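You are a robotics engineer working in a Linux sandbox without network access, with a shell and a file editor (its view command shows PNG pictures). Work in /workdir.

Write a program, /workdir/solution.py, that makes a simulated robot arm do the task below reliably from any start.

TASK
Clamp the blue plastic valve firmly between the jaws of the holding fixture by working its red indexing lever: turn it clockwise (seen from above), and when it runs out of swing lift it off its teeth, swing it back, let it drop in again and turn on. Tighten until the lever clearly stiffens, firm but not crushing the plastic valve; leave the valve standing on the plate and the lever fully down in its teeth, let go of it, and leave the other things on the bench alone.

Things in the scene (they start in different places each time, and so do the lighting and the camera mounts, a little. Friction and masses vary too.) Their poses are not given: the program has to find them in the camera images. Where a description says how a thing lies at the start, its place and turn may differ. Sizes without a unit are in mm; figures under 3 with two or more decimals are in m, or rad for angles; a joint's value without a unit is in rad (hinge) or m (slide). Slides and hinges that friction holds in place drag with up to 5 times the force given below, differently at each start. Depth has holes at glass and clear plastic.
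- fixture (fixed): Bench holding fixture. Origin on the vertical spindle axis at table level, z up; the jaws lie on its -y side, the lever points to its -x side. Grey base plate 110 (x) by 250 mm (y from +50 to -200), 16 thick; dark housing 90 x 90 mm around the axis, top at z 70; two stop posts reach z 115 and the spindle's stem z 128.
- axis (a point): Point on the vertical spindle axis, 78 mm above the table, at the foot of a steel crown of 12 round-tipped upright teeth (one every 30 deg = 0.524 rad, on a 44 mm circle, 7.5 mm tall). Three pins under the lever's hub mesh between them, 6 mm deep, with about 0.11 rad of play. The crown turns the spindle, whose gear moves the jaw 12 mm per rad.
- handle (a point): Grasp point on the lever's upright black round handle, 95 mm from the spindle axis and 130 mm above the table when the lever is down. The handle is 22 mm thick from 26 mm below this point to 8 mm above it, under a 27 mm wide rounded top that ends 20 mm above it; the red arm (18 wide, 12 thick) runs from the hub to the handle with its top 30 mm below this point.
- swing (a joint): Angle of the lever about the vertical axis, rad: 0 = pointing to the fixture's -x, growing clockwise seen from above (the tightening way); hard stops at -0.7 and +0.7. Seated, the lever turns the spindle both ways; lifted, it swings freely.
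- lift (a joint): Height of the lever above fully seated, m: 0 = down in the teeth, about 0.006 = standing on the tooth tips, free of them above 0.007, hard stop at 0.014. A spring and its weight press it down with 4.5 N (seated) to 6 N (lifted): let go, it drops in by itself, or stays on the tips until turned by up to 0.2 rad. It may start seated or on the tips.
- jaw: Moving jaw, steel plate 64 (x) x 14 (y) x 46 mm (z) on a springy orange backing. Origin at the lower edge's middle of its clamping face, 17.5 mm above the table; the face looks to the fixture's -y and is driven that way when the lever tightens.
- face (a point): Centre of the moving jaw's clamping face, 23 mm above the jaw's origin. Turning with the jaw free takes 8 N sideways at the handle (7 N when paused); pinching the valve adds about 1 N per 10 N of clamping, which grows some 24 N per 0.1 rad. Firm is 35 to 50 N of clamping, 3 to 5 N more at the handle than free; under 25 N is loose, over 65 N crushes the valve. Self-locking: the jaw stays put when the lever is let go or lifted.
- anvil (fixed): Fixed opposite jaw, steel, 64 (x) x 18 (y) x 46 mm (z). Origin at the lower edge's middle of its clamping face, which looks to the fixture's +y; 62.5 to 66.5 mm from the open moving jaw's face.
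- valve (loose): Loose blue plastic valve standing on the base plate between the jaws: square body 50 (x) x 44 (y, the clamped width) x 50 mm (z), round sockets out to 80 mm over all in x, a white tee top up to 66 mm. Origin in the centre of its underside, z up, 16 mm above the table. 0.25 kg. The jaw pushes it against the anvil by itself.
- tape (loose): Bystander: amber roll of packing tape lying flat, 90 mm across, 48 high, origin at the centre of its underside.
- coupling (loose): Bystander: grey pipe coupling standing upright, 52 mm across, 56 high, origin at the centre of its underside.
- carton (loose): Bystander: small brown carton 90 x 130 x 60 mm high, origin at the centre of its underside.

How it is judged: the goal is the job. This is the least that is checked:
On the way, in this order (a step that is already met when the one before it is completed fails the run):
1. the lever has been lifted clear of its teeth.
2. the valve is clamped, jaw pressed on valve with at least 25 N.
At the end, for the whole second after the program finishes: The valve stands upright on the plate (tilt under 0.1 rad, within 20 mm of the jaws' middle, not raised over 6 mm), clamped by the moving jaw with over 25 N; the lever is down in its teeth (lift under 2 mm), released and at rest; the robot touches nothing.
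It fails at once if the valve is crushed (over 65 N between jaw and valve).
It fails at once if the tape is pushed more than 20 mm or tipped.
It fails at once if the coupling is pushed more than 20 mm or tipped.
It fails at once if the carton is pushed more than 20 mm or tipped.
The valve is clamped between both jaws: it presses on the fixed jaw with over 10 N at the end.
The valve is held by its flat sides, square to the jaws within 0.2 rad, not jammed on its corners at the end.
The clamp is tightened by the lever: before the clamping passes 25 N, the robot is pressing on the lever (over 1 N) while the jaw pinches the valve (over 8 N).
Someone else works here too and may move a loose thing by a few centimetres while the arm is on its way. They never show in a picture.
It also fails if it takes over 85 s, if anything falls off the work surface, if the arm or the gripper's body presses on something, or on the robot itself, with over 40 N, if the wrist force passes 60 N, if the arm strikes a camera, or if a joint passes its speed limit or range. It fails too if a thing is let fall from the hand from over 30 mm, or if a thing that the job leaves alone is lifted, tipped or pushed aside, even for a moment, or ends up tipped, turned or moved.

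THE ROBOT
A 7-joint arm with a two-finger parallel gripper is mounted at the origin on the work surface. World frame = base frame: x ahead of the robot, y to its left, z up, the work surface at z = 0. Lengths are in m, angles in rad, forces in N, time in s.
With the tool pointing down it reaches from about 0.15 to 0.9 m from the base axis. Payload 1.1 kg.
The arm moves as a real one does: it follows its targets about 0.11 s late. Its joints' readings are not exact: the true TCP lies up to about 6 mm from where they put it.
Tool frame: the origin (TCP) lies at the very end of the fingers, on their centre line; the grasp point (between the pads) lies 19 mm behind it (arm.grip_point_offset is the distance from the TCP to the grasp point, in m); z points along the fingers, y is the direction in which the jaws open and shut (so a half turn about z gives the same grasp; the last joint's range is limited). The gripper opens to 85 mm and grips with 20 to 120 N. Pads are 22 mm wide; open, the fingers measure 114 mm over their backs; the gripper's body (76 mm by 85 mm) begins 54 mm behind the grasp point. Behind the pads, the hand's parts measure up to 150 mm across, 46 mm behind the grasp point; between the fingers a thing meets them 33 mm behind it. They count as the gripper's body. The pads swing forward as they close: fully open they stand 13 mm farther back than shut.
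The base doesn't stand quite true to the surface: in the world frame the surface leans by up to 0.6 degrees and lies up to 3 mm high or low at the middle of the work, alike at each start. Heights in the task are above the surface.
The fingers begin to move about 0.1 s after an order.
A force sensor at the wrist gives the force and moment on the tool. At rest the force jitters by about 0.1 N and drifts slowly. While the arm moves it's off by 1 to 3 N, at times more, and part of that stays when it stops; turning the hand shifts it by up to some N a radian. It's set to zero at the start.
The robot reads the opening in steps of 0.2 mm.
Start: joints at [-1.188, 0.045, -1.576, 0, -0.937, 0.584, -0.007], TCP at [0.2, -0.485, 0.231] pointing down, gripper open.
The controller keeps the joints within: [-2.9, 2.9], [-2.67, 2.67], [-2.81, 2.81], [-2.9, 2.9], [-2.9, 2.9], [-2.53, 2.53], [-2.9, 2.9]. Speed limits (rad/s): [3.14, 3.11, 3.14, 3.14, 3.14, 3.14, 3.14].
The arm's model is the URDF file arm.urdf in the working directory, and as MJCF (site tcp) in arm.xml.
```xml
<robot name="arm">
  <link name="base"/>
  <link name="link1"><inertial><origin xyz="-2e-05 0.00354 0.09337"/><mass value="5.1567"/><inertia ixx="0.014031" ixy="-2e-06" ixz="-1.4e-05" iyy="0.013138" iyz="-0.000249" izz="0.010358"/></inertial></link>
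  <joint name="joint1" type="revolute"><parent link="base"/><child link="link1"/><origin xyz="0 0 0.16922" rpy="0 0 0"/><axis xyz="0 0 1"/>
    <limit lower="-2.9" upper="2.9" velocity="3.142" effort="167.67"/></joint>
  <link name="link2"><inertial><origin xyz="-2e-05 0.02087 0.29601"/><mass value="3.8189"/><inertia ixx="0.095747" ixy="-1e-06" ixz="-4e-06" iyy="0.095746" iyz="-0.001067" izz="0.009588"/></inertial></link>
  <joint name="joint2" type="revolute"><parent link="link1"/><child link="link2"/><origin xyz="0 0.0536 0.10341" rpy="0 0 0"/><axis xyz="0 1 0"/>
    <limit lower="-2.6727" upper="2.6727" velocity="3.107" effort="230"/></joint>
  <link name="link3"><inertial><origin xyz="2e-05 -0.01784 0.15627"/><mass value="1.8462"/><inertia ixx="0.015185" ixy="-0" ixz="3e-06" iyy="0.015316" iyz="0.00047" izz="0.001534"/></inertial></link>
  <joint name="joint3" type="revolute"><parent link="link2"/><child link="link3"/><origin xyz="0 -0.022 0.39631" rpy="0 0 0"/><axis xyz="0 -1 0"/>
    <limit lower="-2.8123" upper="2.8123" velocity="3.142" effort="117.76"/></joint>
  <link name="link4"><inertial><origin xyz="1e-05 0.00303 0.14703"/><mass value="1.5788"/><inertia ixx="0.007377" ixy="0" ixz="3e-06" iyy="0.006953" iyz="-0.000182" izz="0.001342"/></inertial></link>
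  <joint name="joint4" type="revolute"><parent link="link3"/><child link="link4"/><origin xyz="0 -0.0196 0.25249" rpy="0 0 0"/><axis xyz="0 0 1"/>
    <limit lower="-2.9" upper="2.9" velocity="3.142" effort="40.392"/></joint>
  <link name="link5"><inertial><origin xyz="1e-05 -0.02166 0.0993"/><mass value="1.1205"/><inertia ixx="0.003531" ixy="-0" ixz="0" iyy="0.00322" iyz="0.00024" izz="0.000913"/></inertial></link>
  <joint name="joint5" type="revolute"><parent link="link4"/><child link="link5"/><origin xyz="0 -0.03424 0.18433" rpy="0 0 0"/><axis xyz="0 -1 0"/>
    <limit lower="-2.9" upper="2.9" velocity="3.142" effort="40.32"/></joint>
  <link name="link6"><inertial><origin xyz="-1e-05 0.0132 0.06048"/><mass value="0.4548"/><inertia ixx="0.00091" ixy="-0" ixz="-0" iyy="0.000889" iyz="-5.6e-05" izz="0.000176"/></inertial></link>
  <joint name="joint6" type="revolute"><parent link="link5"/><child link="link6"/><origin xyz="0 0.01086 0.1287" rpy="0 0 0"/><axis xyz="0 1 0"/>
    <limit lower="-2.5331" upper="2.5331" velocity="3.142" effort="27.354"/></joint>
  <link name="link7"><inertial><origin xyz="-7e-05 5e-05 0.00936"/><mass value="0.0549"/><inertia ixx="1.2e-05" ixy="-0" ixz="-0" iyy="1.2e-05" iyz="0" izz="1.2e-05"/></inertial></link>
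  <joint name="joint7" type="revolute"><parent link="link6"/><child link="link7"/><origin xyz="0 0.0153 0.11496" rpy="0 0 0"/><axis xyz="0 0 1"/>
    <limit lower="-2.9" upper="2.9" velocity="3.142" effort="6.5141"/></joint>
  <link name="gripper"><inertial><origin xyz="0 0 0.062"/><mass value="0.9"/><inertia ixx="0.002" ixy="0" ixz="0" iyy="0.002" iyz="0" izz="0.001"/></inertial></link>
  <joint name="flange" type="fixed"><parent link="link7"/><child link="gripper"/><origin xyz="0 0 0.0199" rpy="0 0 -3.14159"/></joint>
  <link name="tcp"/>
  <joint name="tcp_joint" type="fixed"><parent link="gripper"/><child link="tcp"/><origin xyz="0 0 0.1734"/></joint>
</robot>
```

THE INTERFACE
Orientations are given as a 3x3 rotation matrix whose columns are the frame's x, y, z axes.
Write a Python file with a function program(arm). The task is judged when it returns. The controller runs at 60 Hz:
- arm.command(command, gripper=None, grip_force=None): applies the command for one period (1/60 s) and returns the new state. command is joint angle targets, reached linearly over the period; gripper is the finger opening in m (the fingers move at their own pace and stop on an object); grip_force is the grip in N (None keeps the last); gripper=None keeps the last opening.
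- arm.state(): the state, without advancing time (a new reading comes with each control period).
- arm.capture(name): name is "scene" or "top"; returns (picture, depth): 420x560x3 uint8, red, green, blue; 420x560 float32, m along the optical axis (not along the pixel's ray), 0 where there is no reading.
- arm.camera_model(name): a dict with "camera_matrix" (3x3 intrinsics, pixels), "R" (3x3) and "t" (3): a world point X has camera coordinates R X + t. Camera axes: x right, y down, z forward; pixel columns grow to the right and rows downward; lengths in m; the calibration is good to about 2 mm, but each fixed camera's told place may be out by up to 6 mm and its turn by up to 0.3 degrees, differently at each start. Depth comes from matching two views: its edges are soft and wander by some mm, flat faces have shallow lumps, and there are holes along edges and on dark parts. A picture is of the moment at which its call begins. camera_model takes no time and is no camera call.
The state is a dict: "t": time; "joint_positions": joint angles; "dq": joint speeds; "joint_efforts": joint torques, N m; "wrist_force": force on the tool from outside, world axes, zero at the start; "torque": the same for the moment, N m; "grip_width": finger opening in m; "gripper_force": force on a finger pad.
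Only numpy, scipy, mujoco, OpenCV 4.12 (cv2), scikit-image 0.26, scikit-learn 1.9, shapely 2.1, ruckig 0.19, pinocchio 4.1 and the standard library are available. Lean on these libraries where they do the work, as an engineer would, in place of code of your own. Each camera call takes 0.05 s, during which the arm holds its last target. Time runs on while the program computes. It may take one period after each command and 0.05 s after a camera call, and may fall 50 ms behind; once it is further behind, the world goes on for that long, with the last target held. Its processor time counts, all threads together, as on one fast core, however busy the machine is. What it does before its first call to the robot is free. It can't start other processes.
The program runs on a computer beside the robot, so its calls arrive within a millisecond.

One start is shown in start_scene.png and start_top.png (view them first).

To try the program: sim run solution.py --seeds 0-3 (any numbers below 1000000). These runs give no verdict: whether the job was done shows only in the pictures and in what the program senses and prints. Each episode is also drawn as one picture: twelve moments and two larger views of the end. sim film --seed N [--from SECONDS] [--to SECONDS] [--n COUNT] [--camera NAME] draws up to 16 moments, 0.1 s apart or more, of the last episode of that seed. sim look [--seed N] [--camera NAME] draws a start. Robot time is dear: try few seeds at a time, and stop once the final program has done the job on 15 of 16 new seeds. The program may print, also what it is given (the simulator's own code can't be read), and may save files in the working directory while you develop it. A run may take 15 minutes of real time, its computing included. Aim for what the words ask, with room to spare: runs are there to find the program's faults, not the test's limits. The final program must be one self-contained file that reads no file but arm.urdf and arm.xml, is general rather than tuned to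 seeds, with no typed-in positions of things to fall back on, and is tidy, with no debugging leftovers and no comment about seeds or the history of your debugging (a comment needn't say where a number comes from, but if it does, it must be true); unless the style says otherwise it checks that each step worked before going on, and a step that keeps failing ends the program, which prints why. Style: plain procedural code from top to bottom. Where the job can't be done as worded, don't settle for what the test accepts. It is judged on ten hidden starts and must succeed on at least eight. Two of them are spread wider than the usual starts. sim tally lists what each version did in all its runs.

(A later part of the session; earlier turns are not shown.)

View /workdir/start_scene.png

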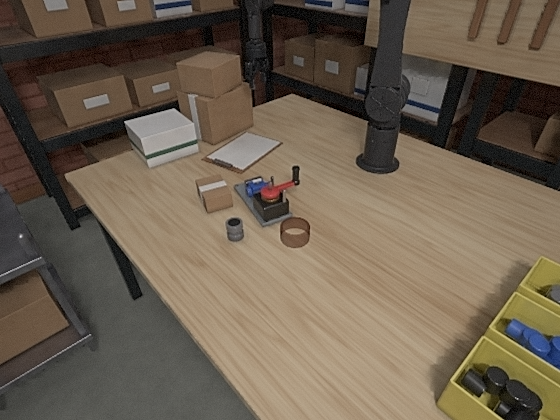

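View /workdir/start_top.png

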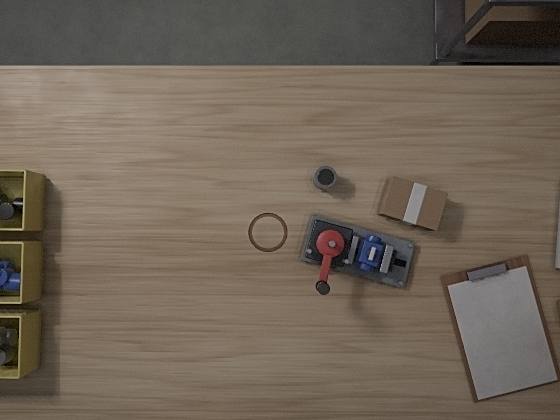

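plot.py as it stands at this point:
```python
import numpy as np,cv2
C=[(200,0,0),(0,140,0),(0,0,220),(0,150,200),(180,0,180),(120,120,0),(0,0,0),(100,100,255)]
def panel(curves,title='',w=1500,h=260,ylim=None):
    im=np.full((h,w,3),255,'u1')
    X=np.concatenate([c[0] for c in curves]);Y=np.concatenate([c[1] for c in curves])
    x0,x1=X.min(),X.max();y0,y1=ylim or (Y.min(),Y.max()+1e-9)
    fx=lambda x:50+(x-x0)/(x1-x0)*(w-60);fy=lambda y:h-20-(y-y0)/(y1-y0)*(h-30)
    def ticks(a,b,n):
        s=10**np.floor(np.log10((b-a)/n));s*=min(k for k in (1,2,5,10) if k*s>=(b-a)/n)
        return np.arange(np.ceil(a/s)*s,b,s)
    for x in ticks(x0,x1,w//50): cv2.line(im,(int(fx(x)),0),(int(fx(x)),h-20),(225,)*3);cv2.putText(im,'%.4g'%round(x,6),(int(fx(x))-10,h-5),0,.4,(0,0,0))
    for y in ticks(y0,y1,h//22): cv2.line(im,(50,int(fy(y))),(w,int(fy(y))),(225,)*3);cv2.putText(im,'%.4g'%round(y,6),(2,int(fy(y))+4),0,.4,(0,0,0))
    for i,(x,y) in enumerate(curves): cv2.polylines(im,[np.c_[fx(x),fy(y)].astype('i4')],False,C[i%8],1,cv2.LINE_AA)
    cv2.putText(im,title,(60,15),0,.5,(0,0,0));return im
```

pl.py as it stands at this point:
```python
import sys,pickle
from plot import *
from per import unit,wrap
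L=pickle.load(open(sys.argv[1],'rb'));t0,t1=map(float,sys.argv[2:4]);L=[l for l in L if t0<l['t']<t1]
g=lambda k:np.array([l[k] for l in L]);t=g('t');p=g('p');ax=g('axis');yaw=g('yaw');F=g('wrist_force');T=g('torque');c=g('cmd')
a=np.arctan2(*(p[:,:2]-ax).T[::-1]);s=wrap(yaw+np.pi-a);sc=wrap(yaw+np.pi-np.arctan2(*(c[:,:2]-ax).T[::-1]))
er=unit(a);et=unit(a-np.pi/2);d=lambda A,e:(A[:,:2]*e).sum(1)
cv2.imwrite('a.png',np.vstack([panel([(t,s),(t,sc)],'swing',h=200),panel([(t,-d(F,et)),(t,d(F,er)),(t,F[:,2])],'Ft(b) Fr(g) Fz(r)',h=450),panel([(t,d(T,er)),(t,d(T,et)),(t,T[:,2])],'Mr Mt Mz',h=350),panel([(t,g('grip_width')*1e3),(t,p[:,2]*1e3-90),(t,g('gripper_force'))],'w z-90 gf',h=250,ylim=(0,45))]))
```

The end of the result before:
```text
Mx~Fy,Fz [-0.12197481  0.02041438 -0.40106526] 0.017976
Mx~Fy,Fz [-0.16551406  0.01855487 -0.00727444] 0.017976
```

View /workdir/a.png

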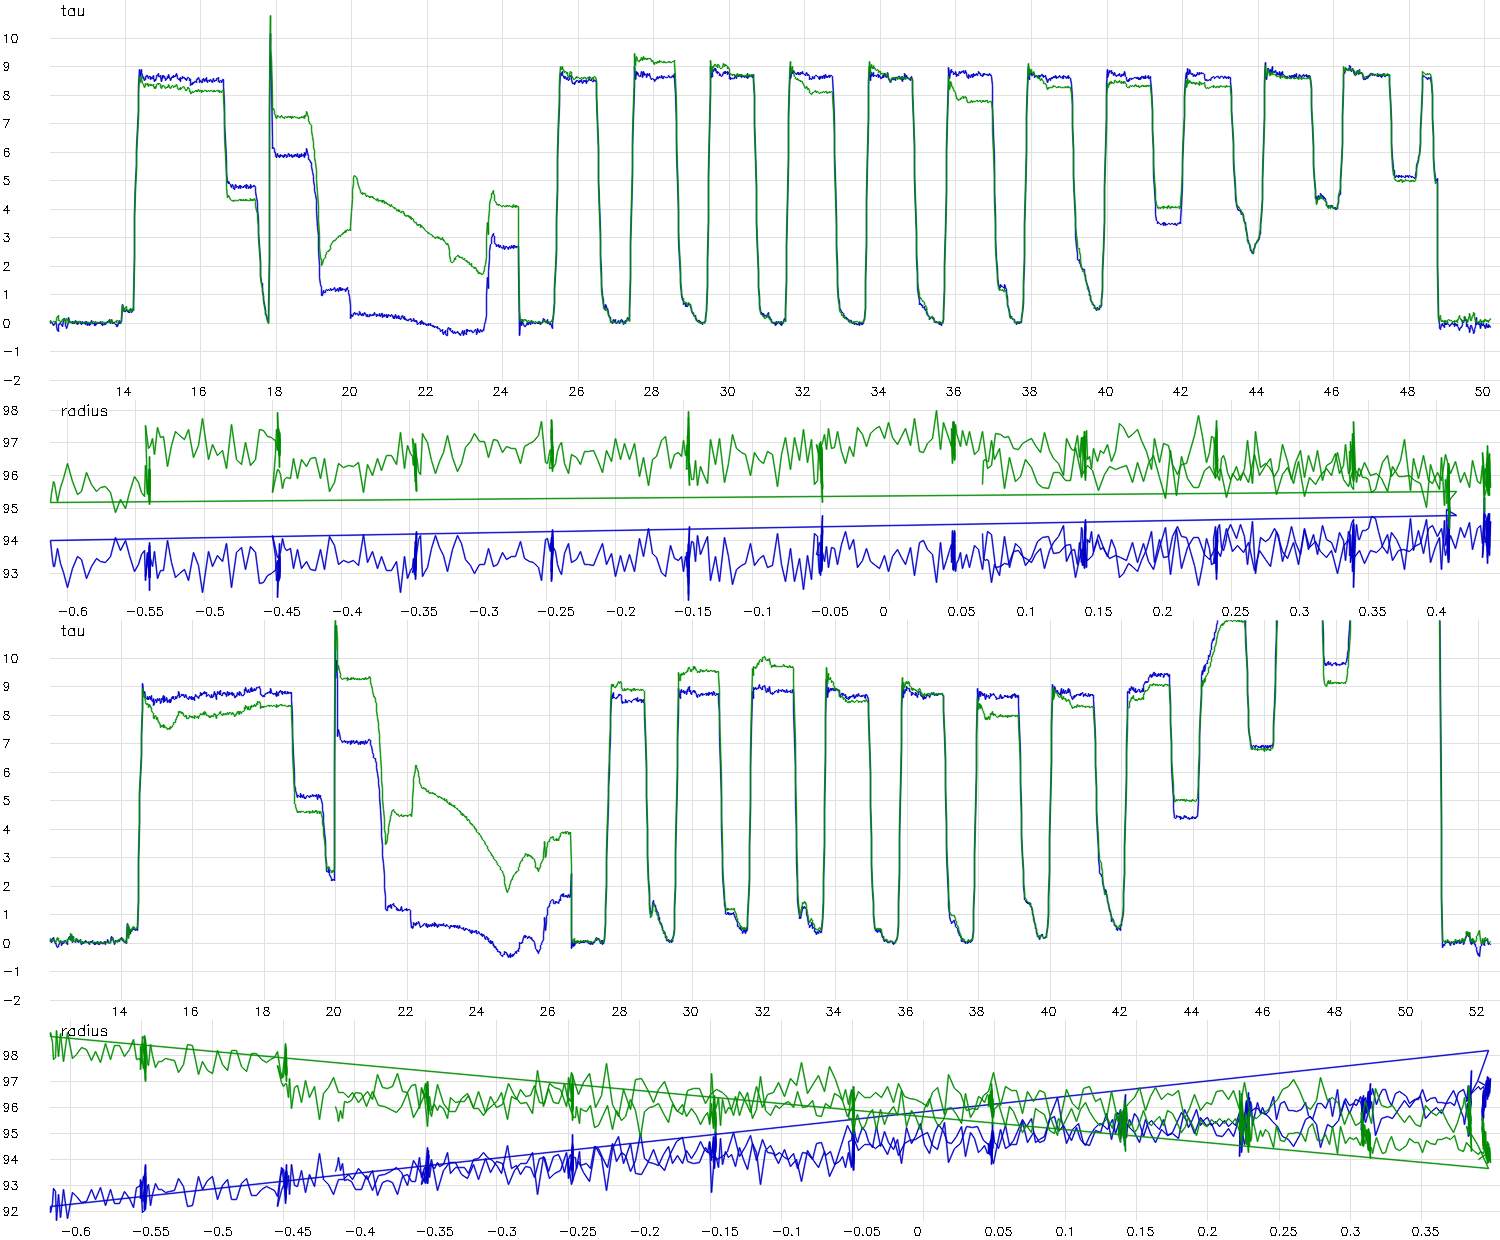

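```bash
cd /workdir; cat > solution.py <<'E'
"""Clamp the valve in the bench fixture by ratcheting its indexing lever.

The top camera finds the fixture and touch refines it. The lever is pushed with one
pad of the half-open hand, so that the wrist feels only the lever's resistance, and is
gripped only to be lifted and swung back. Tightening ends when that resistance has
risen by a set amount over what the free jaw needed.

A pose is (x, y, z, heading) of the TCP with the fingers pointing down.
"""
from collections import deque
from types import SimpleNamespace

import mujoco
import numpy as np
from scipy import ndimage, optimize
from scipy.spatial.transform import Rotation

# Fixture (m, rad)
LEVER = 0.095
KNOB_RADIUS = 0.0135
TOOTH = np.pi / 6
JAWS_MIDDLE = np.array([0.0, -0.094])

# Hand (m, N)
TRAVEL_Z, HOVER_Z, PROBE_Z, WORK_Z = 0.23, 0.18, 0.126, 0.121
WIDE, LOOSE, SHUT = 0.060, 0.036, 0.0
GRIP_FORCE = 30.0
SENSOR_TO_TCP = 0.193
KNOB_TO_TCP = 0.021

# Working the lever (rad, rad/s, m, N at the handle)
STROKE_START, STROKE_END, STROKE_LIMIT = -0.61, 0.47, 0.66
PUSH_SPEED = 0.15
LIFT = 0.011
ENGAGED, PINCHING, STOP_RISE, FIRM_RISE = 3.5, 0.6, 3.8, 3.2
MAX_EFFORT = 45.0
MAX_TURN = 2.5
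MAX_STROKES = 5

DT = 1 / 60
LAG_STEPS = 7
TRIM_GAIN, TRIM_LIMIT = 3.0, 0.02
ALL_AXES, HEIGHT_ONLY, NO_AXES = np.ones(3), np.array([0, 0, 1.0]), np.zeros(3)

MODEL = mujoco.MjModel.from_xml_path("arm.xml")
DATA = mujoco.MjData(MODEL)


class StepFailed(Exception):
    """A step did not work; the message says why."""


# ---------------------------------------------------------------- geometry

def unit(angle):
    return np.stack([np.cos(angle), np.sin(angle)], -1)


def turn(angle):
    return np.array([[np.cos(angle), -np.sin(angle)], [np.sin(angle), np.cos(angle)]])


def wrap(angle):
    return (angle + np.pi) % (2 * np.pi) - np.pi


def cross(a, b):
    return a[0] * b[1] - a[1] * b[0]


def outward(fixture, swing):
    """Direction from the spindle to the handle."""
    return unit(fixture.yaw + np.pi - swing)


def clockwise(fixture, swing):
    """Direction in which the handle moves when it tightens."""
    return unit(fixture.yaw + np.pi / 2 - swing)


def swing_of(fixture, point):
    dx, dy = point[:2] - fixture.axis
    return wrap(fixture.yaw + np.pi - np.arctan2(dy, dx))


def handle_pose(fixture, swing, z, ahead=0.0, twist=0.0):
    """Hand over the handle, jaws along its path; `ahead` shifts the hand clockwise."""
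    xy = fixture.axis + LEVER * outward(fixture, swing) + ahead * clockwise(fixture, swing)
    return np.array([*xy, z, fixture.heading - swing + twist])


# ---------------------------------------------------------------- vision

def photograph(arm):
    """Red, green and blue planes of the top view, averaged over a few frames."""
    frames = [arm.capture("top")[0] for _ in range(3)]
    return np.mean(frames, axis=0, dtype=np.float32).transpose(2, 0, 1), arm.camera_model("top")


def pixel_to_plane(camera, column, row, z):
    eye = -camera["R"].T @ camera["t"]
    ray = camera["R"].T @ np.linalg.solve(camera["camera_matrix"], [column, row, 1.0])
    return (eye + ray * (z - eye[2]) / ray[2])[:2]


def sample(channel, camera, xy, z):
    """Values of an image channel at world points of height z."""
    points = np.column_stack([xy, np.full(len(xy), z)])
    u, v, w = camera["camera_matrix"] @ (points @ camera["R"].T + camera["t"]).T
    return ndimage.map_coordinates(channel, [v / w, u / w], order=1, mode="nearest")


def circle(radius):
    """Outline as points and outward normals."""
    normals = unit(np.linspace(0, 2 * np.pi, 48, endpoint=False))
    return radius * normals, normals


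def rectangle(x0, x1, y0, y1):
    """Outline as points and outward normals."""
    corners = np.array([[x0, y0], [x1, y0], [x1, y1], [x0, y1], [x0, y0]])
    points, normals = [], []
    for a, b in zip(corners, corners[1:]):
        length = np.linalg.norm(b - a)
        side = np.linspace(a, b, int(length / 0.002) + 3)[1:-1]
        points.append(side)
        normals.append(np.tile(turn(-np.pi / 2) @ (b - a) / length, (len(side), 1)))
    return np.vstack(points), np.vstack(normals)


def fit_outline(name, channel, camera, outline, z, guesses, least_contrast):
    """Place and turn at which the channel is most brighter inside the outline than outside."""
    points, normals = outline
    rims = np.vstack([points - 0.0025 * normals, points + 0.0025 * normals])

    def cost(pose):
        inside, outside = np.split(sample(channel, camera, rims @ turn(pose[2]).T + pose[:2], z), 2)
        return np.mean(outside - inside)

    start = np.array(min(guesses, key=cost))
    simplex = start + np.vstack([np.zeros(3), np.diag([0.002, 0.002, 0.03])])
    best = optimize.minimize(cost, start, method="Nelder-Mead",
                             options=dict(initial_simplex=simplex, xatol=2e-4, maxfev=150))
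    if -best.fun < least_contrast:
        raise StepFailed(f"the top camera does not show the {name}")
    return best.x[:2], best.x[2]


def find_fixture(arm):
    """Spindle axis, the fixture's turn and the lever's swing."""
    (red, green, blue), camera = photograph(arm)
    brightness = red + green + blue + 30
    redness = (red - green) / brightness
    greyness = -np.clip((red - blue) / brightness, 0.02, 0.12)

    thickness = ndimage.distance_transform_edt(ndimage.binary_fill_holes(redness > 0.15))
    row, column = np.unravel_index(thickness.argmax(), thickness.shape)
    rough = pixel_to_plane(camera, column, row, 0.096)
    axis, _ = fit_outline("lever's hub", red - green, camera, circle(0.030), 0.096,
                          [(*rough, 0.0)], 8.0)
    _, yaw = fit_outline("base plate", greyness, camera, rectangle(-0.055, 0.055, -0.2, 0.05), 0.014,
                         [(*axis, a) for a in np.arange(-np.pi, np.pi, 0.03)], 0.015)
    _, bearing = fit_outline("lever's arm", red - green, camera, rectangle(0.03, 0.08, -0.009, 0.009), 0.1,
                             [(*axis, yaw + np.pi - s) for s in np.arange(-0.75, 0.76, 0.02)], 5.0)
    knob, _ = fit_outline("handle", -red, camera, circle(KNOB_RADIUS), 0.142,
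                          [(*(axis + LEVER * unit(bearing + a)), 0.0) for a in (-0.04, 0.0, 0.04)], 10.0)
    if abs(np.linalg.norm(knob - axis) - LEVER) > 0.008:
        raise StepFailed("the handle and the hub seen do not fit together")

    fixture = SimpleNamespace(axis=axis, seen_axis=axis, yaw=yaw, heading=wrap(2 * yaw) / 2)
    return fixture, swing_of(fixture, knob)


def find_valve(arm, fixture):
    """The valve's offset from the jaws' middle and its turn, in the fixture's frame."""
    (red, _, blue), camera = photograph(arm)
    middle = fixture.seen_axis + turn(fixture.yaw) @ JAWS_MIDDLE
    area = middle + np.mgrid[-0.09:0.09:0.002, -0.05:0.05:0.002].reshape(2, -1).T @ turn(fixture.yaw).T
    is_blue = sample((blue - red) / (blue + red + 20), camera, area, 0.06) > 0.2
    if is_blue.sum() < 300:
        raise StepFailed("the valve is not between the jaws")
    rough = area[is_blue].mean(axis=0)
    place, yaw = fit_outline("valve's tee", red, camera, rectangle(-0.015, 0.015, -0.004, 0.004), 0.082,
                             [(*rough, fixture.yaw + a) for a in np.arange(-0.6, 0.61, 0.1)], 25.0)
    return turn(-fixture.yaw) @ (place - middle), yaw - fixture.yaw


# ---------------------------------------------------------------- arm

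def forward(joints):
    DATA.qpos[:] = joints
    mujoco.mj_kinematics(MODEL, DATA)
    mujoco.mj_comPos(MODEL, DATA)
    return DATA.site("tcp").xpos.copy(), DATA.site("tcp").xmat.reshape(3, 3).copy()


def inverse(joints, position, heading):
    """Joint angles near `joints` that put the TCP at a pose."""
    c, s = unit(heading)
    wanted = np.array([[c, s, 0], [s, -c, 0], [0, 0, -1]])
    jacobian = np.zeros((6, 7))
    for _ in range(2):
        tcp, rotation = forward(joints)
        mujoco.mj_jacSite(MODEL, DATA, jacobian[:3], jacobian[3:], MODEL.site("tcp").id)
        error = np.r_[position - tcp, Rotation.from_matrix(wanted @ rotation.T).as_rotvec()]
        joints = joints + jacobian.T @ np.linalg.solve(jacobian @ jacobian.T + 1e-5 * np.eye(6), error)
    return joints


def start_hand(arm):
    """The record of what the hand was last told and what it last sensed."""
    state = arm.state()
    tcp, rotation = forward(state["joint_positions"])
    pose = np.array([*tcp, np.arctan2(rotation[1, 0], rotation[0, 0])])
    return SimpleNamespace(arm=arm, joints=np.array(state["joint_positions"]), pose=pose,
                           trail=deque([tcp], maxlen=LAG_STEPS), trim=np.zeros(3), trim_axes=ALL_AXES,
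                           opening=WIDE, width=state["grip_width"], tcp=tcp, rotation=rotation,
                           zero=np.zeros(6), wrench=np.zeros(6))


def step(hand, pose):
    """One control period. A slow trim takes out the error that joint friction and load leave."""
    hand.trim += TRIM_GAIN * DT * hand.trim_axes * (hand.trail[0] - hand.tcp)
    hand.trim = np.clip(hand.trim, -TRIM_LIMIT, TRIM_LIMIT)
    hand.pose = pose
    hand.trail.append(pose[:3])
    hand.joints = inverse(hand.joints, pose[:3] + hand.trim, pose[3])
    state = hand.arm.command(hand.joints, hand.opening, GRIP_FORCE)
    hand.tcp, hand.rotation = forward(state["joint_positions"])
    hand.width = state["grip_width"]
    hand.wrench = np.r_[state["wrist_force"], state["torque"]] - hand.zero


def ease(start, end, seconds):
    """Minimum-jerk samples from start to end, one per control period."""
    u = np.linspace(0, 1, int(seconds / DT) + 1)[1:]
    return [start + share * (end - start) for share in u**3 * (10 - 15 * u + 6 * u**2)]


def move(hand, pose, seconds):
    for waypoint in ease(hand.pose, pose, seconds):
        step(hand, waypoint)


def hold(hand, seconds):
    move(hand, hand.pose, seconds)


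def at_height(pose, z):
    return np.array([pose[0], pose[1], z, pose[3]])


def set_fingers(hand, opening):
    hand.opening = opening
    hold(hand, 0.5)


def tare(hand):
    """Zero the wrist sensor; the hand must be touching nothing."""
    readings = []
    for _ in range(15):
        step(hand, hand.pose)
        readings.append(hand.wrench)
    hand.zero = hand.zero + np.mean(readings, axis=0)


def descend(hand, z):
    """Go straight down, giving up if the fingers land on something."""
    tare(hand)
    for waypoint in ease(hand.pose, at_height(hand.pose, z), 1.3):
        step(hand, waypoint)
        if hand.wrench[2] > 10.0:
            raise StepFailed("the fingers landed on something on the way down")
    hold(hand, 0.2)


def side_force(hand, pad_offset=np.zeros(2)):
    """Level force at the pads, from the wrist's moments, which are steadier than its forces."""
    reach = (SENSOR_TO_TCP - KNOB_TO_TCP) * hand.rotation[:, 2] + [*pad_offset, 0.0]
    fz, mx, my = hand.wrench[2:5]
    return np.array([my + reach[0] * fz, reach[1] * fz - mx]) / reach[2]


def lever_effort(hand, fixture, pad_offset=np.zeros(2)):
    """The lever's resistance to turning clockwise, as a force at the handle."""
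    sensor = hand.tcp - SENSOR_TO_TCP * hand.rotation[:, 2]
    return (hand.wrench[5] + cross(sensor[:2] - fixture.axis, side_force(hand, pad_offset))) / LEVER


def feel_handle(hand, fixture):
    """While one pad pushes the handle: the effort, and where the handle's centre is."""
    opening_axis = hand.rotation[:2, 1]
    push = opening_axis * np.sign(opening_axis @ clockwise(fixture, swing_of(fixture, hand.tcp)))
    pad_offset = -push * hand.width / 2
    effort = lever_effort(hand, fixture, pad_offset)
    centre = (hand.tcp - KNOB_TO_TCP * hand.rotation[:, 2])[:2] + pad_offset + KNOB_RADIUS * push
    if effort > ENGAGED:
        force = side_force(hand, pad_offset)
        along_pad = hand.rotation[:2, 0]
        reach = (SENSOR_TO_TCP - KNOB_TO_TCP) * hand.rotation[:2, 2] + pad_offset
        centre += along_pad * (hand.wrench[5] - cross(reach, force)) / cross(along_pad, force)
    return effort, centre


# ---------------------------------------------------------------- steps of the job

def touch(hand, direction):
    """Slide sideways until a pad meets the handle; return where, and come back."""
    start = hand.pose
    for distance in np.arange(0, 0.036, 0.014 * DT):
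        step(hand, start + [*(distance * direction), 0, 0])
        if -side_force(hand) @ direction > 1.5:
            contact = hand.tcp[:2]
            move(hand, start, 0.6)
            return contact
    raise StepFailed("the fingers do not find the handle where the camera saw it")


def locate_handle(hand, fixture, swing):
    """Touch the handle from both sides along the lever, where it cannot give way."""
    hover = handle_pose(fixture, swing, HOVER_Z, twist=np.pi / 2)
    descend(hand, PROBE_Z)
    tare(hand)
    along = outward(fixture, swing)
    far, near = touch(hand, along), touch(hand, -along)
    thickness = hand.width - (far - near) @ along
    if not 0.012 < thickness < 0.036:
        raise StepFailed(f"the thing between the fingers is {thickness * 1000:.0f} mm thick, not the handle")
    fixture.axis = fixture.axis + along * (((far + near) / 2 - hover[:2]) @ along)
    move(hand, hover, 0.7)


def refine_axis(fixture, path):
    """Fit the spindle axis to the arc along which the handle has been felt."""
    if len(path) < 60:
        return
    path, prior = np.array(path), fixture.axis

    def misfit(axis):
        return np.r_[np.linalg.norm(path - axis, axis=1) - LEVER, 0.7 * (axis - prior)]

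    fixture.axis = optimize.least_squares(misfit, prior, loss="soft_l1", f_scale=0.002, x_scale=0.001).x


def free_effort(work):
    """What the lever needed over a stretch of turning that ended before any present pinch began."""
    first, last = np.searchsorted(work.turns, [work.turned - 0.7, work.turned - 0.22])
    return np.median(work.efforts[first:last]) if last - first > 10 else None


def push_stroke(hand, fixture, work, swing):
    """Push the lever clockwise until it is firm or out of swing; return its swing and the rise in effort."""
    set_fingers(hand, WIDE)
    tare(hand)
    set_fingers(hand, LOOSE)
    pad_lead = LOOSE / 2 - KNOB_RADIUS
    target = swing - pad_lead / LEVER
    swing, rise, free, recent = target, 0.0, None, deque(maxlen=8)
    while rise < STOP_RISE and swing < (STROKE_LIMIT if rise > PINCHING else STROKE_END):
        target += PUSH_SPEED * DT
        step(hand, handle_pose(fixture, target, WORK_Z, ahead=pad_lead))
        effort, centre = feel_handle(hand, fixture)
        advance = max(swing_of(fixture, centre) - swing, 0.0)
        swing += advance
        recent.append(effort)
        if effort > ENGAGED:
            work.turned += advance
            work.turns.append(work.turned)
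            work.efforts.append(effort)
            work.path.append(centre)
        free = free_effort(work)
        rise = 0.0 if free is None else np.mean(recent) - free
        if effort > MAX_EFFORT or target - swing > 0.25:
            raise StepFailed("the lever is blocked")
        if work.turned > MAX_TURN:
            raise StepFailed("the jaw has gone past where the valve should be and nothing stiffens")

    move(hand, handle_pose(fixture, swing - 0.025, WORK_Z), 0.3)
    hold(hand, 0.4)
    unloaded = []
    for _ in range(12):
        step(hand, hand.pose)
        unloaded.append(feel_handle(hand, fixture)[0])
    handle = handle_pose(fixture, swing, WORK_Z)
    refine_axis(fixture, work.path)
    return swing_of(fixture, handle), rise - np.mean(unloaded)


def lift_lever(hand):
    """Raise the gripped lever clear of its teeth; return False if it did not come up."""
    seat = hand.tcp[2]
    hand.trim_axes = HEIGHT_ONLY
    for waypoint in ease(hand.pose, at_height(hand.pose, seat + LIFT), 0.9):
        step(hand, waypoint)
        if hand.wrench[2] < -14.0:
            move(hand, at_height(hand.pose, hand.tcp[2] - 0.002), 0.2)
            break
    hold(hand, 0.3)
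    return hand.tcp[2] - seat > 0.005 and hand.wrench[2] < -2.0


def swing_back(hand, fixture, swing, goal):
    """Swing the lifted lever anticlockwise, stopping if it meets its teeth or its stop."""
    offset = hand.pose - handle_pose(fixture, swing, 0.0)
    for target in ease(swing, goal, 0.6 + 1.6 * abs(swing - goal)):
        step(hand, handle_pose(fixture, target, 0.0) + offset)
        if lever_effort(hand, fixture) < -4.0:
            move(hand, handle_pose(fixture, swing_of(fixture, hand.tcp) + 0.02, 0.0) + offset, 0.2)
            break
    hold(hand, 0.25)
    return swing_of(fixture, hand.tcp)


def lower_lever(hand):
    """Lower the lever until its teeth or its seat carry it, and let go."""
    for waypoint in ease(hand.pose, at_height(hand.pose, WORK_Z), 0.7):
        step(hand, waypoint)
        if hand.wrench[2] > 2.0:
            break
    hand.trim_axes = NO_AXES
    set_fingers(hand, WIDE)
    hand.trim_axes = ALL_AXES


def ratchet(hand, fixture, swing):
    """Lift the lever, carry it back by whole teeth and let it in again; return its new swing."""
    whole_teeth = swing - 0.035 - 2 * TOOTH
    goal = whole_teeth if STROKE_START - 0.03 < whole_teeth < STROKE_START + 0.1 else STROKE_START
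    for _ in range(3):
        move(hand, handle_pose(fixture, swing - 0.035, WORK_Z), 0.3)
        hand.trim_axes = NO_AXES
        set_fingers(hand, SHUT)
        if not 0.018 < hand.width < 0.031:
            raise StepFailed(f"the fingers closed to {hand.width * 1000:.0f} mm, not on the handle")
        if lift_lever(hand):
            swing = swing_back(hand, fixture, swing - 0.035, goal)
        lower_lever(hand)
        if swing < goal + 0.2:
            move(hand, handle_pose(fixture, swing, WORK_Z), 0.3)
            return swing
    raise StepFailed("the lever does not come free of its teeth")


def tighten(hand, fixture, swing):
    work = SimpleNamespace(turned=0.0, turns=[], efforts=[], path=[])
    for _ in range(MAX_STROKES):
        swing, rise = push_stroke(hand, fixture, work, swing)
        print(f"stroke ended at swing {swing:.2f} rad: spindle turned {work.turned:.2f} rad, "
              f"{rise:.1f} N more than free")
        if rise > FIRM_RISE:
            return
        if swing > STROKE_END - 0.15:
            swing = ratchet(hand, fixture, swing)
    raise StepFailed(f"the lever has not stiffened after {MAX_STROKES} strokes")


def withdraw(hand, home):
    """Let go, rise clear of the fixture and move out of the top camera's view of it."""
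    hand.trim_axes = NO_AXES
    set_fingers(hand, WIDE)
    move(hand, at_height(hand.pose, TRAVEL_Z), 1.0)
    move(hand, home, 3.0)
    hold(hand, 0.3)


def check_clamped(arm, fixture):
    offset, yaw = find_valve(arm, fixture)
    print(f"valve: {offset[0] * 1000:.0f} mm off the jaws' middle, {-offset[1] * 1000:.0f} mm "
          f"towards the anvil, turned {yaw:.2f} rad")
    if abs(offset[0]) > 0.02 or offset[1] > -0.005 or abs(yaw) > 0.2:
        raise StepFailed("the lever is firm, but the valve does not sit square against the anvil")


def program(arm):
    hand = start_hand(arm)
    home = hand.pose
    try:
        fixture, swing = find_fixture(arm)
        find_valve(arm, fixture)
        try:
            move(hand, handle_pose(fixture, swing, TRAVEL_Z, twist=np.pi / 2), 3.2)
            move(hand, at_height(hand.pose, HOVER_Z), 0.6)
            locate_handle(hand, fixture, swing)
            move(hand, handle_pose(fixture, swing, HOVER_Z), 1.4)
            descend(hand, WORK_Z)
            tighten(hand, fixture, swing)
        finally:
            withdraw(hand, home)
        check_clamped(arm, fixture)
        print("done: the valve is clamped")
    except StepFailed as reason:
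        print(f"stopped: {reason}")
E
cat > tail.py <<'E'


import pickle
_step=step;_prog=program;_ff=find_fixture;_fv=find_valve;LOG=[];CTX={}
def find_fixture(arm):
    CTX['im0']=arm.capture('top')[0]
    f,s=_ff(arm);CTX['f']=f;CTX['id']='%d_%d'%(f.axis[0]*1e3,f.axis[1]*1e3);print('id',CTX['id'],'yaw %.2f swing %.2f'%(f.yaw,s));return f,s
def find_valve(arm,f):
    o,y=_fv(arm,f);print('  valve',(o*1e3).round(1),round(y,2));return o,y
def step(hand,pose):
    _step(hand,pose);f=CTX['f'];e,c=feel_handle(hand,f)
    LOG.append(dict(t=hand.arm.state()['t'],e=e if abs(hand.width-LOOSE)<.003 else lever_effort(hand,f),s=swing_of(f,c),sc=swing_of(f,pose),r=np.linalg.norm(c-f.axis),z=hand.tcp[2],zc=pose[2],w=hand.width,W=hand.wrench.copy(),trim=hand.trim.copy()))
def program(arm):
    try:_prog(arm)
    finally:
        f=CTX['f'];print('axis shift',((f.axis-f.seen_axis)*1e3).round(1))
        pickle.dump((LOG,CTX['im0'],arm.capture('top')[0]),open('logs/%s.pkl'%CTX['id'],'wb'))
E
cat > pl.py <<'E'
import sys,pickle
from plot import *
P=[]
for n in sys.argv[1:]:
    L=pickle.load(open(f'logs/{n}.pkl','rb'))[0];L=[l for l in L if 3.5<l['t']<L[-1]['t']-3.5]
    g=lambda k:np.array([l[k] for l in L]);t=g('t')
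    P+=[panel([(t,g('e')),(t,g('W')[:,2]),(t,g('s')*10),(t,g('sc')*10)],n+' effort(b) Fz(g) swing*10',h=450,ylim=(-12,16)),panel([(t,g('z')*1e3-121),(t,g('zc')*1e3-121),(t,g('r')*1e3-95),(t,np.linalg.norm(g('trim'),axis=1)*1e3)],'z zc r trim',h=220,ylim=(-6,16))]
cv2.imwrite('a.png',np.vstack(P))
E
cat solution.py tail.py > dev.py; sim run dev.py --seeds 0,1,7
```

```text
seed 0: ran (51.91 s, 0.06 s of it while the program computed)
  peaks (forces smoothed over 0.04 s; joint_speed as a share of its limit): {'wrist_N': 16.86, 'joint_speed': 0.63}
  printed:
    id 635_33 yaw -0.30 swing -0.02
      valve [0.  4.3] -0.06
    stroke ended at swing 0.48 rad: spindle turned 0.41 rad, 0.2 N more than free
    stroke ended at swing 0.44 rad: spindle turned 1.43 rad, 0.5 N more than free
    stroke ended at swing -0.30 rad: spindle turned 1.71 rad, 3.8 N more than free
      valve [ 0.4 -9.2] -0.0
    valve: 0 mm off the jaws' middle, 9 mm towards the anvil, turned -0.00 rad
    done: the valve is clamped
    axis shift [-2.1  1.9]
seed 1: ran (54.79 s, 0.06 s of it while the program computed)
  peaks (forces smoothed over 0.04 s; joint_speed as a share of its limit): {'wrist_N': 20.14, 'joint_speed': 0.63}
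  printed:
    id 496_259 yaw 0.27 swing 0.23
      valve [ 0.2 -3.1] 0.0
    stroke ended at swing 0.47 rad: spindle turned 0.00 rad, -0.0 N more than free
    stroke ended at swing 0.54 rad: spindle turned 0.98 rad, -0.1 N more than free
    stroke ended at swing 0.38 rad: spindle turned 1.85 rad, 3.8 N more than free
      valve [  0.1 -11.1] -0.01
    valve: 0 mm off the jaws' middle, 11 mm towards the anvil, turned -0.01 rad
    done: the valve is clamped
    axis shift [ 1.4 -6. ]
seed 7: ran (43.23 s, 0.06 s of it while the program computed)
  peaks (forces smoothed over 0.04 s; joint_speed as a share of its limit): {'wrist_N': 16.66, 'joint_speed': 0.63}
  printed:
    id 618_130 yaw -0.16 swing -0.54
      valve [2.5 0.7] -0.01
    stroke ended at swing 0.43 rad: spindle turned 0.89 rad, 0.4 N more than free
    stroke ended at swing 0.23 rad: spindle turned 1.71 rad, 3.8 N more than free
      valve [ 2.8 -9. ] 0.01
    valve: 3 mm off the jaws' middle, 9 mm towards the anvil, turned 0.01 rad
    done: the valve is clamped
    axis shift [-0.9  3.9]
seed 0 drawn, picture: /workdir/pics/film_15_0.png
seed 1 drawn, picture: /workdir/pics/film_15_1.png
seed 7 drawn, picture: /workdir/pics/film_15_7.png
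3 run
```

```bash
cd /workdir; python pl.py 635_33 496_259
```

View /workdir/a.png

View /workdir/pics/film_15_1.png

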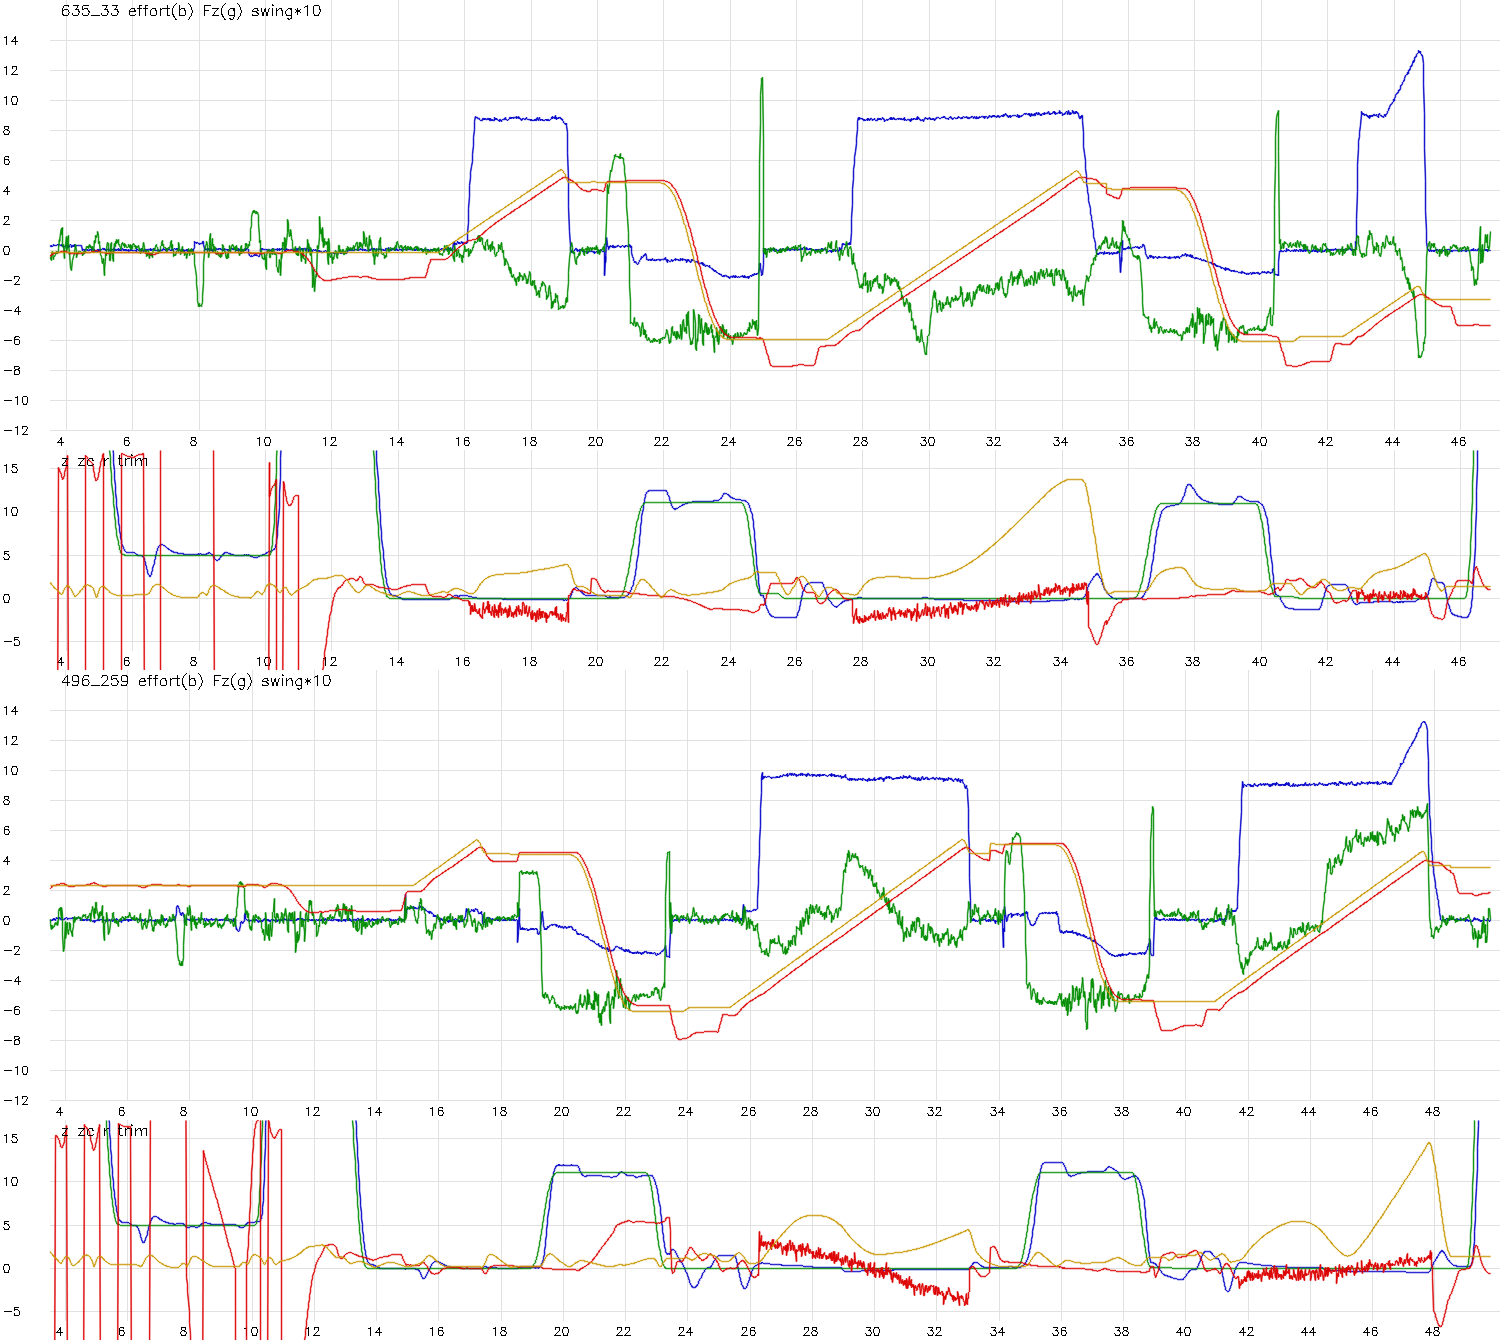

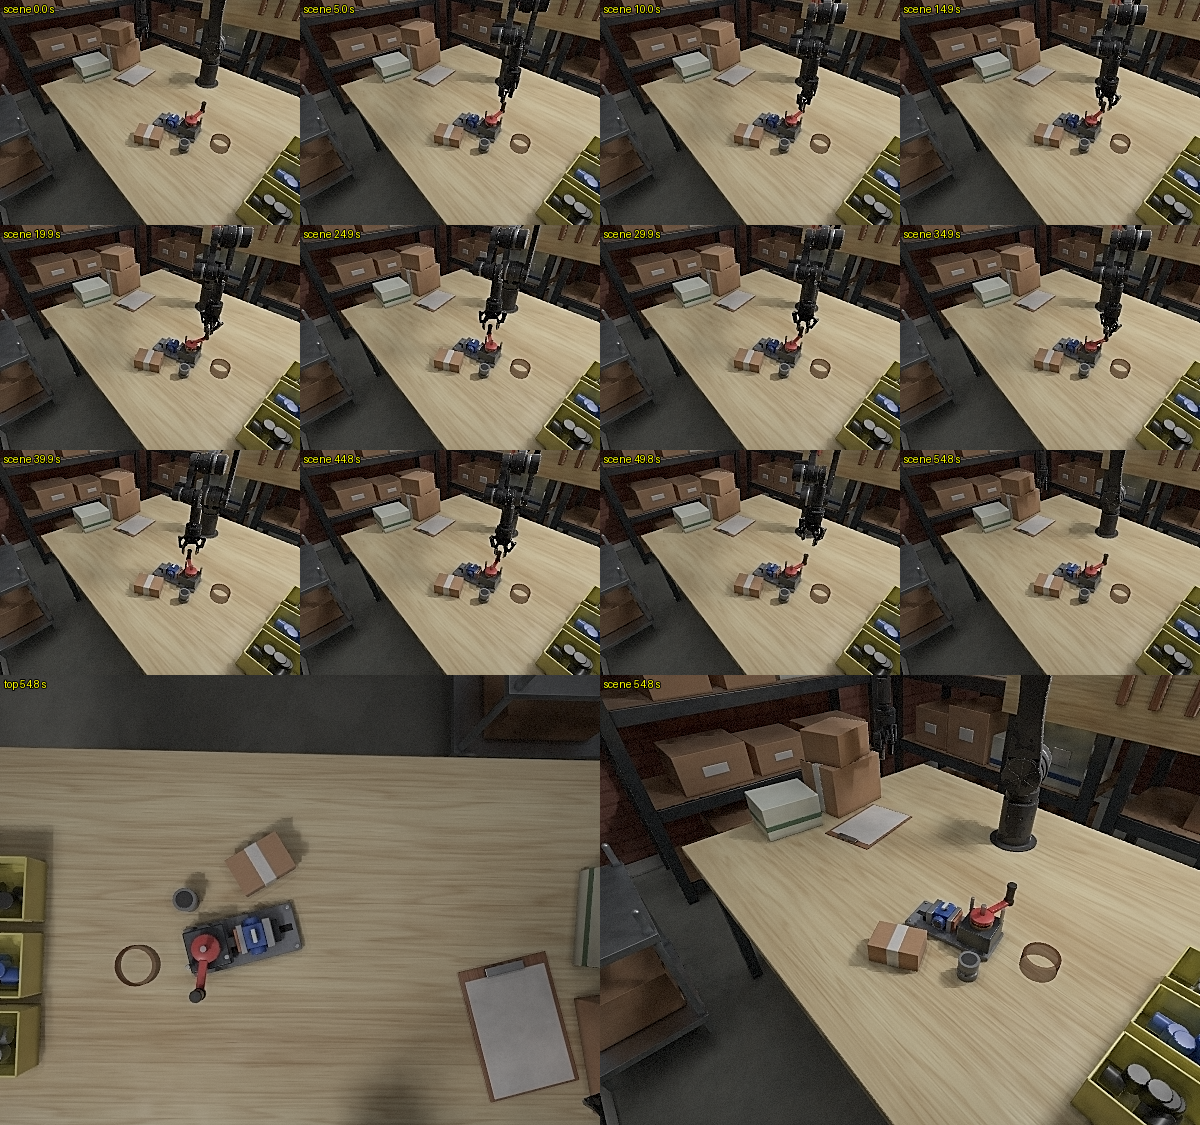

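```bash
cd /workdir; python - <<'E'
s=open('solution.py').read()
def rep(a,b):
    global s
    assert s.count(a)==1,a
    s=s.replace(a,b)
rep("TRIM_GAIN, TRIM_LIMIT = 3.0, 0.02\n","TRIM_GAIN, TRIM_LIMIT = 3.0, 0.02\nGIVE = 0.001  # m/s of yielding per N\n")
rep("LIFT = 0.011\n","LIFT = 0.0105\n")
rep('''def lever_effort(''','''def give_way(hand, fixture, upward_force=0.0):
    """Yield to force along the lever, and to `upward_force`, so that the hand does not bind."""
    along = outward(fixture, swing_of(fixture, hand.tcp))
    hand.trim += GIVE * DT * np.r_[along * (side_force(hand) @ along), upward_force]


def lever_effort(''')
rep('''    pad_lead = LOOSE''','''    hand.trim_axes = NO_AXES
    pad_lead = LOOSE''')
rep('''            work.path.append(centre)
''','''            work.path.append(centre)
            give_way(hand, fixture, hand.wrench[2] - 1.0)
''')
rep('''    move(hand, handle_pose(fixture, swing - 0.025, WORK_Z), 0.3)
    hold(hand, 0.4)
''','''    move(hand, handle_pose(fixture, swing - 0.025, WORK_Z), 0.3)
    hand.trim_axes = ALL_AXES
    hold(hand, 0.5)
''')
rep('''    seat = hand.tcp[2]
    hand.trim_axes = HEIGHT_ONLY
    for waypoint in ease(hand.pose, at_height(hand.pose, seat + LIFT), 0.9):
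        step(hand, waypoint)
        if hand.wrench[2] < -14.0:
            move(hand, at_height(hand.pose, hand.tcp[2] - 0.002), 0.2)
            break
    hold(hand, 0.3)
    return hand.tcp[2] - seat > 0.005 and hand.wrench[2] < -2.0
''','''    seat = hand.tcp[2]
    top = seat + LIFT
    for z in hand.pose[2] + np.arange(0, 0.025, 0.012 * DT):
        step(hand, at_height(hand.pose, z))
        if hand.wrench[2] < -12.0:  # on its upper stop, having started from the tooth tips
            top = hand.tcp[2] - 0.003
            break
        if hand.tcp[2] > top - 0.0015:
            break
    hand.trim[2] += hand.pose[2] - top - (hand.tcp[2] - top if hand.tcp[2] > top else 0.0)
    hand.trail.extend([at_height(hand.pose, top)[:3]] * LAG_STEPS)
    hand.pose = at_height(hand.pose, top)
    hand.trim_axes = HEIGHT_ONLY
    hold(hand, 0.4)
    return hand.tcp[2] - seat > 0.003 and hand.wrench[2] < -2.0
''')
rep('''    hand.trim[2] += hand.pose[2] - top - (hand.tcp[2] - top if hand.tcp[2] > top else 0.0)
    hand.trail.extend([at_height(hand.pose, top)[:3]] * LAG_STEPS)
    hand.pose = at_height(hand.pose, top)
    hand.trim_axes = HEIGHT_ONLY
''','''    move(hand, at_height(hand.pose, top), 0.2)
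''')
rep('''    top = seat + LIFT
    for z in hand.pose[2] + np.arange(0, 0.025, 0.012 * DT):''','''    top = seat + LIFT
    hand.trim_axes = HEIGHT_ONLY
    for z in hand.pose[2] + np.arange(0, 0.02, 0.012 * DT):''')
rep('''0.2)
    hold(hand, 0.4)
    return hand.tcp''','''0.2)
    hold(hand, 0.2)
    return hand.tcp''')
rep('''        if lever_effort(hand, fixture) < -4.0:''','''        give_way(hand, fixture)
        if lever_effort(hand, fixture) < -4.0:''')
rep('''at_height(hand.pose, WORK_Z), 0.7):
        step(hand, waypoint)
        if hand.wrench[2] > 2.0:''','''at_height(hand.pose, WORK_Z + 0.001), 0.9):
        step(hand, waypoint)
        if hand.wrench[2] > 0.0:''')
open('solution.py','w').write(s)
E
cat solution.py tail.py > dev.py; sim run dev.py --seeds 2-6
```

```text
seed 2: ran (56.07 s, 0.05 s of it while the program computed)
  peaks (forces smoothed over 0.04 s; joint_speed as a share of its limit): {'wrist_N': 13.56, 'joint_speed': 0.63}
  printed:
    id 659_47 yaw -0.26 swing -0.24
      valve [-1.4  2.2] -0.02
    stroke ended at swing 0.45 rad: spindle turned 0.41 rad, 0.1 N more than free
    stroke ended at swing 0.47 rad: spindle turned 1.46 rad, -0.0 N more than free
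    stroke ended at swing -0.26 rad: spindle turned 1.75 rad, 3.8 N more than free
      valve [-1.  -9.7] 0.0
    valve: -1 mm off the jaws' middle, 10 mm towards the anvil, turned 0.00 rad
    done: the valve is clamped
    axis shift [-5.2  1.6]
seed 3: ran (55.0 s, 0.05 s of it while the program computed)
  peaks (forces smoothed over 0.04 s; joint_speed as a share of its limit): {'wrist_N': 13.05, 'joint_speed': 0.63}
  printed:
    id 609_40 yaw 0.05 swing 0.01
      valve [ 1.5 -2.6] -0.01
    stroke ended at swing 0.41 rad: spindle turned 0.35 rad, 0.2 N more than free
    stroke ended at swing 0.46 rad: spindle turned 1.42 rad, 0.0 N more than free
    stroke ended at swing -0.14 rad: spindle turned 1.84 rad, 3.9 N more than free
      valve [  1.5 -11.6] -0.01
    valve: 2 mm off the jaws' middle, 12 mm towards the anvil, turned -0.01 rad
    done: the valve is clamped
    axis shift [-1.5  5.9]
seed 4: ran (54.86 s, 0.06 s of it while the program computed)
  peaks (forces smoothed over 0.04 s; joint_speed as a share of its limit): {'wrist_N': 13.38, 'joint_speed': 0.63}
  printed:
    id 571_-15 yaw -0.25 swing 0.05
      valve [3.2 1.3] 0.03
    stroke ended at swing 0.47 rad: spindle turned 0.41 rad, 0.0 N more than free
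    stroke ended at swing 0.47 rad: spindle turned 1.44 rad, -0.0 N more than free
    stroke ended at swing -0.13 rad: spindle turned 1.88 rad, 3.9 N more than free
      valve [  2.7 -11. ] 0.03
    valve: 3 mm off the jaws' middle, 11 mm towards the anvil, turned 0.03 rad
    done: the valve is clamped
    axis shift [1.6 0.1]
seed 5: ran (55.22 s, 0.05 s of it while the program computed)
  peaks (forces smoothed over 0.04 s; joint_speed as a share of its limit): {'wrist_N': 13.03, 'joint_speed': 0.63}
  printed:
    id 690_-5 yaw -0.15 swing 0.02
      valve [-2.4  5.4] -0.03
    stroke ended at swing 0.46 rad: spindle turned 0.41 rad, 0.3 N more than free
    stroke ended at swing 0.46 rad: spindle turned 1.44 rad, 0.3 N more than free
    stroke ended at swing -0.14 rad: spindle turned 1.88 rad, 4.0 N more than free
      valve [ -2.  -10.7] 0.02
    valve: -2 mm off the jaws' middle, 11 mm towards the anvil, turned 0.02 rad
    done: the valve is clamped
    axis shift [-0.8  2. ]
seed 6: ran (1.75 s, 0.05 s of it while the program computed)
  peaks (forces smoothed over 0.04 s; joint_speed as a share of its limit): {'wrist_N': 0.06, 'joint_speed': 0.0}
  printed:
    id 538_-8 yaw -0.07 swing 0.01
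    stopped: the valve is not between the jaws
    axis shift [0. 0.]
seed 2 drawn, picture: /workdir/pics/film_20_2.png
seed 3 drawn, picture: /workdir/pics/film_20_3.png
seed 4 drawn, picture: /workdir/pics/film_20_4.png
seed 5 drawn, picture: /workdir/pics/film_20_5.png
5 run
```

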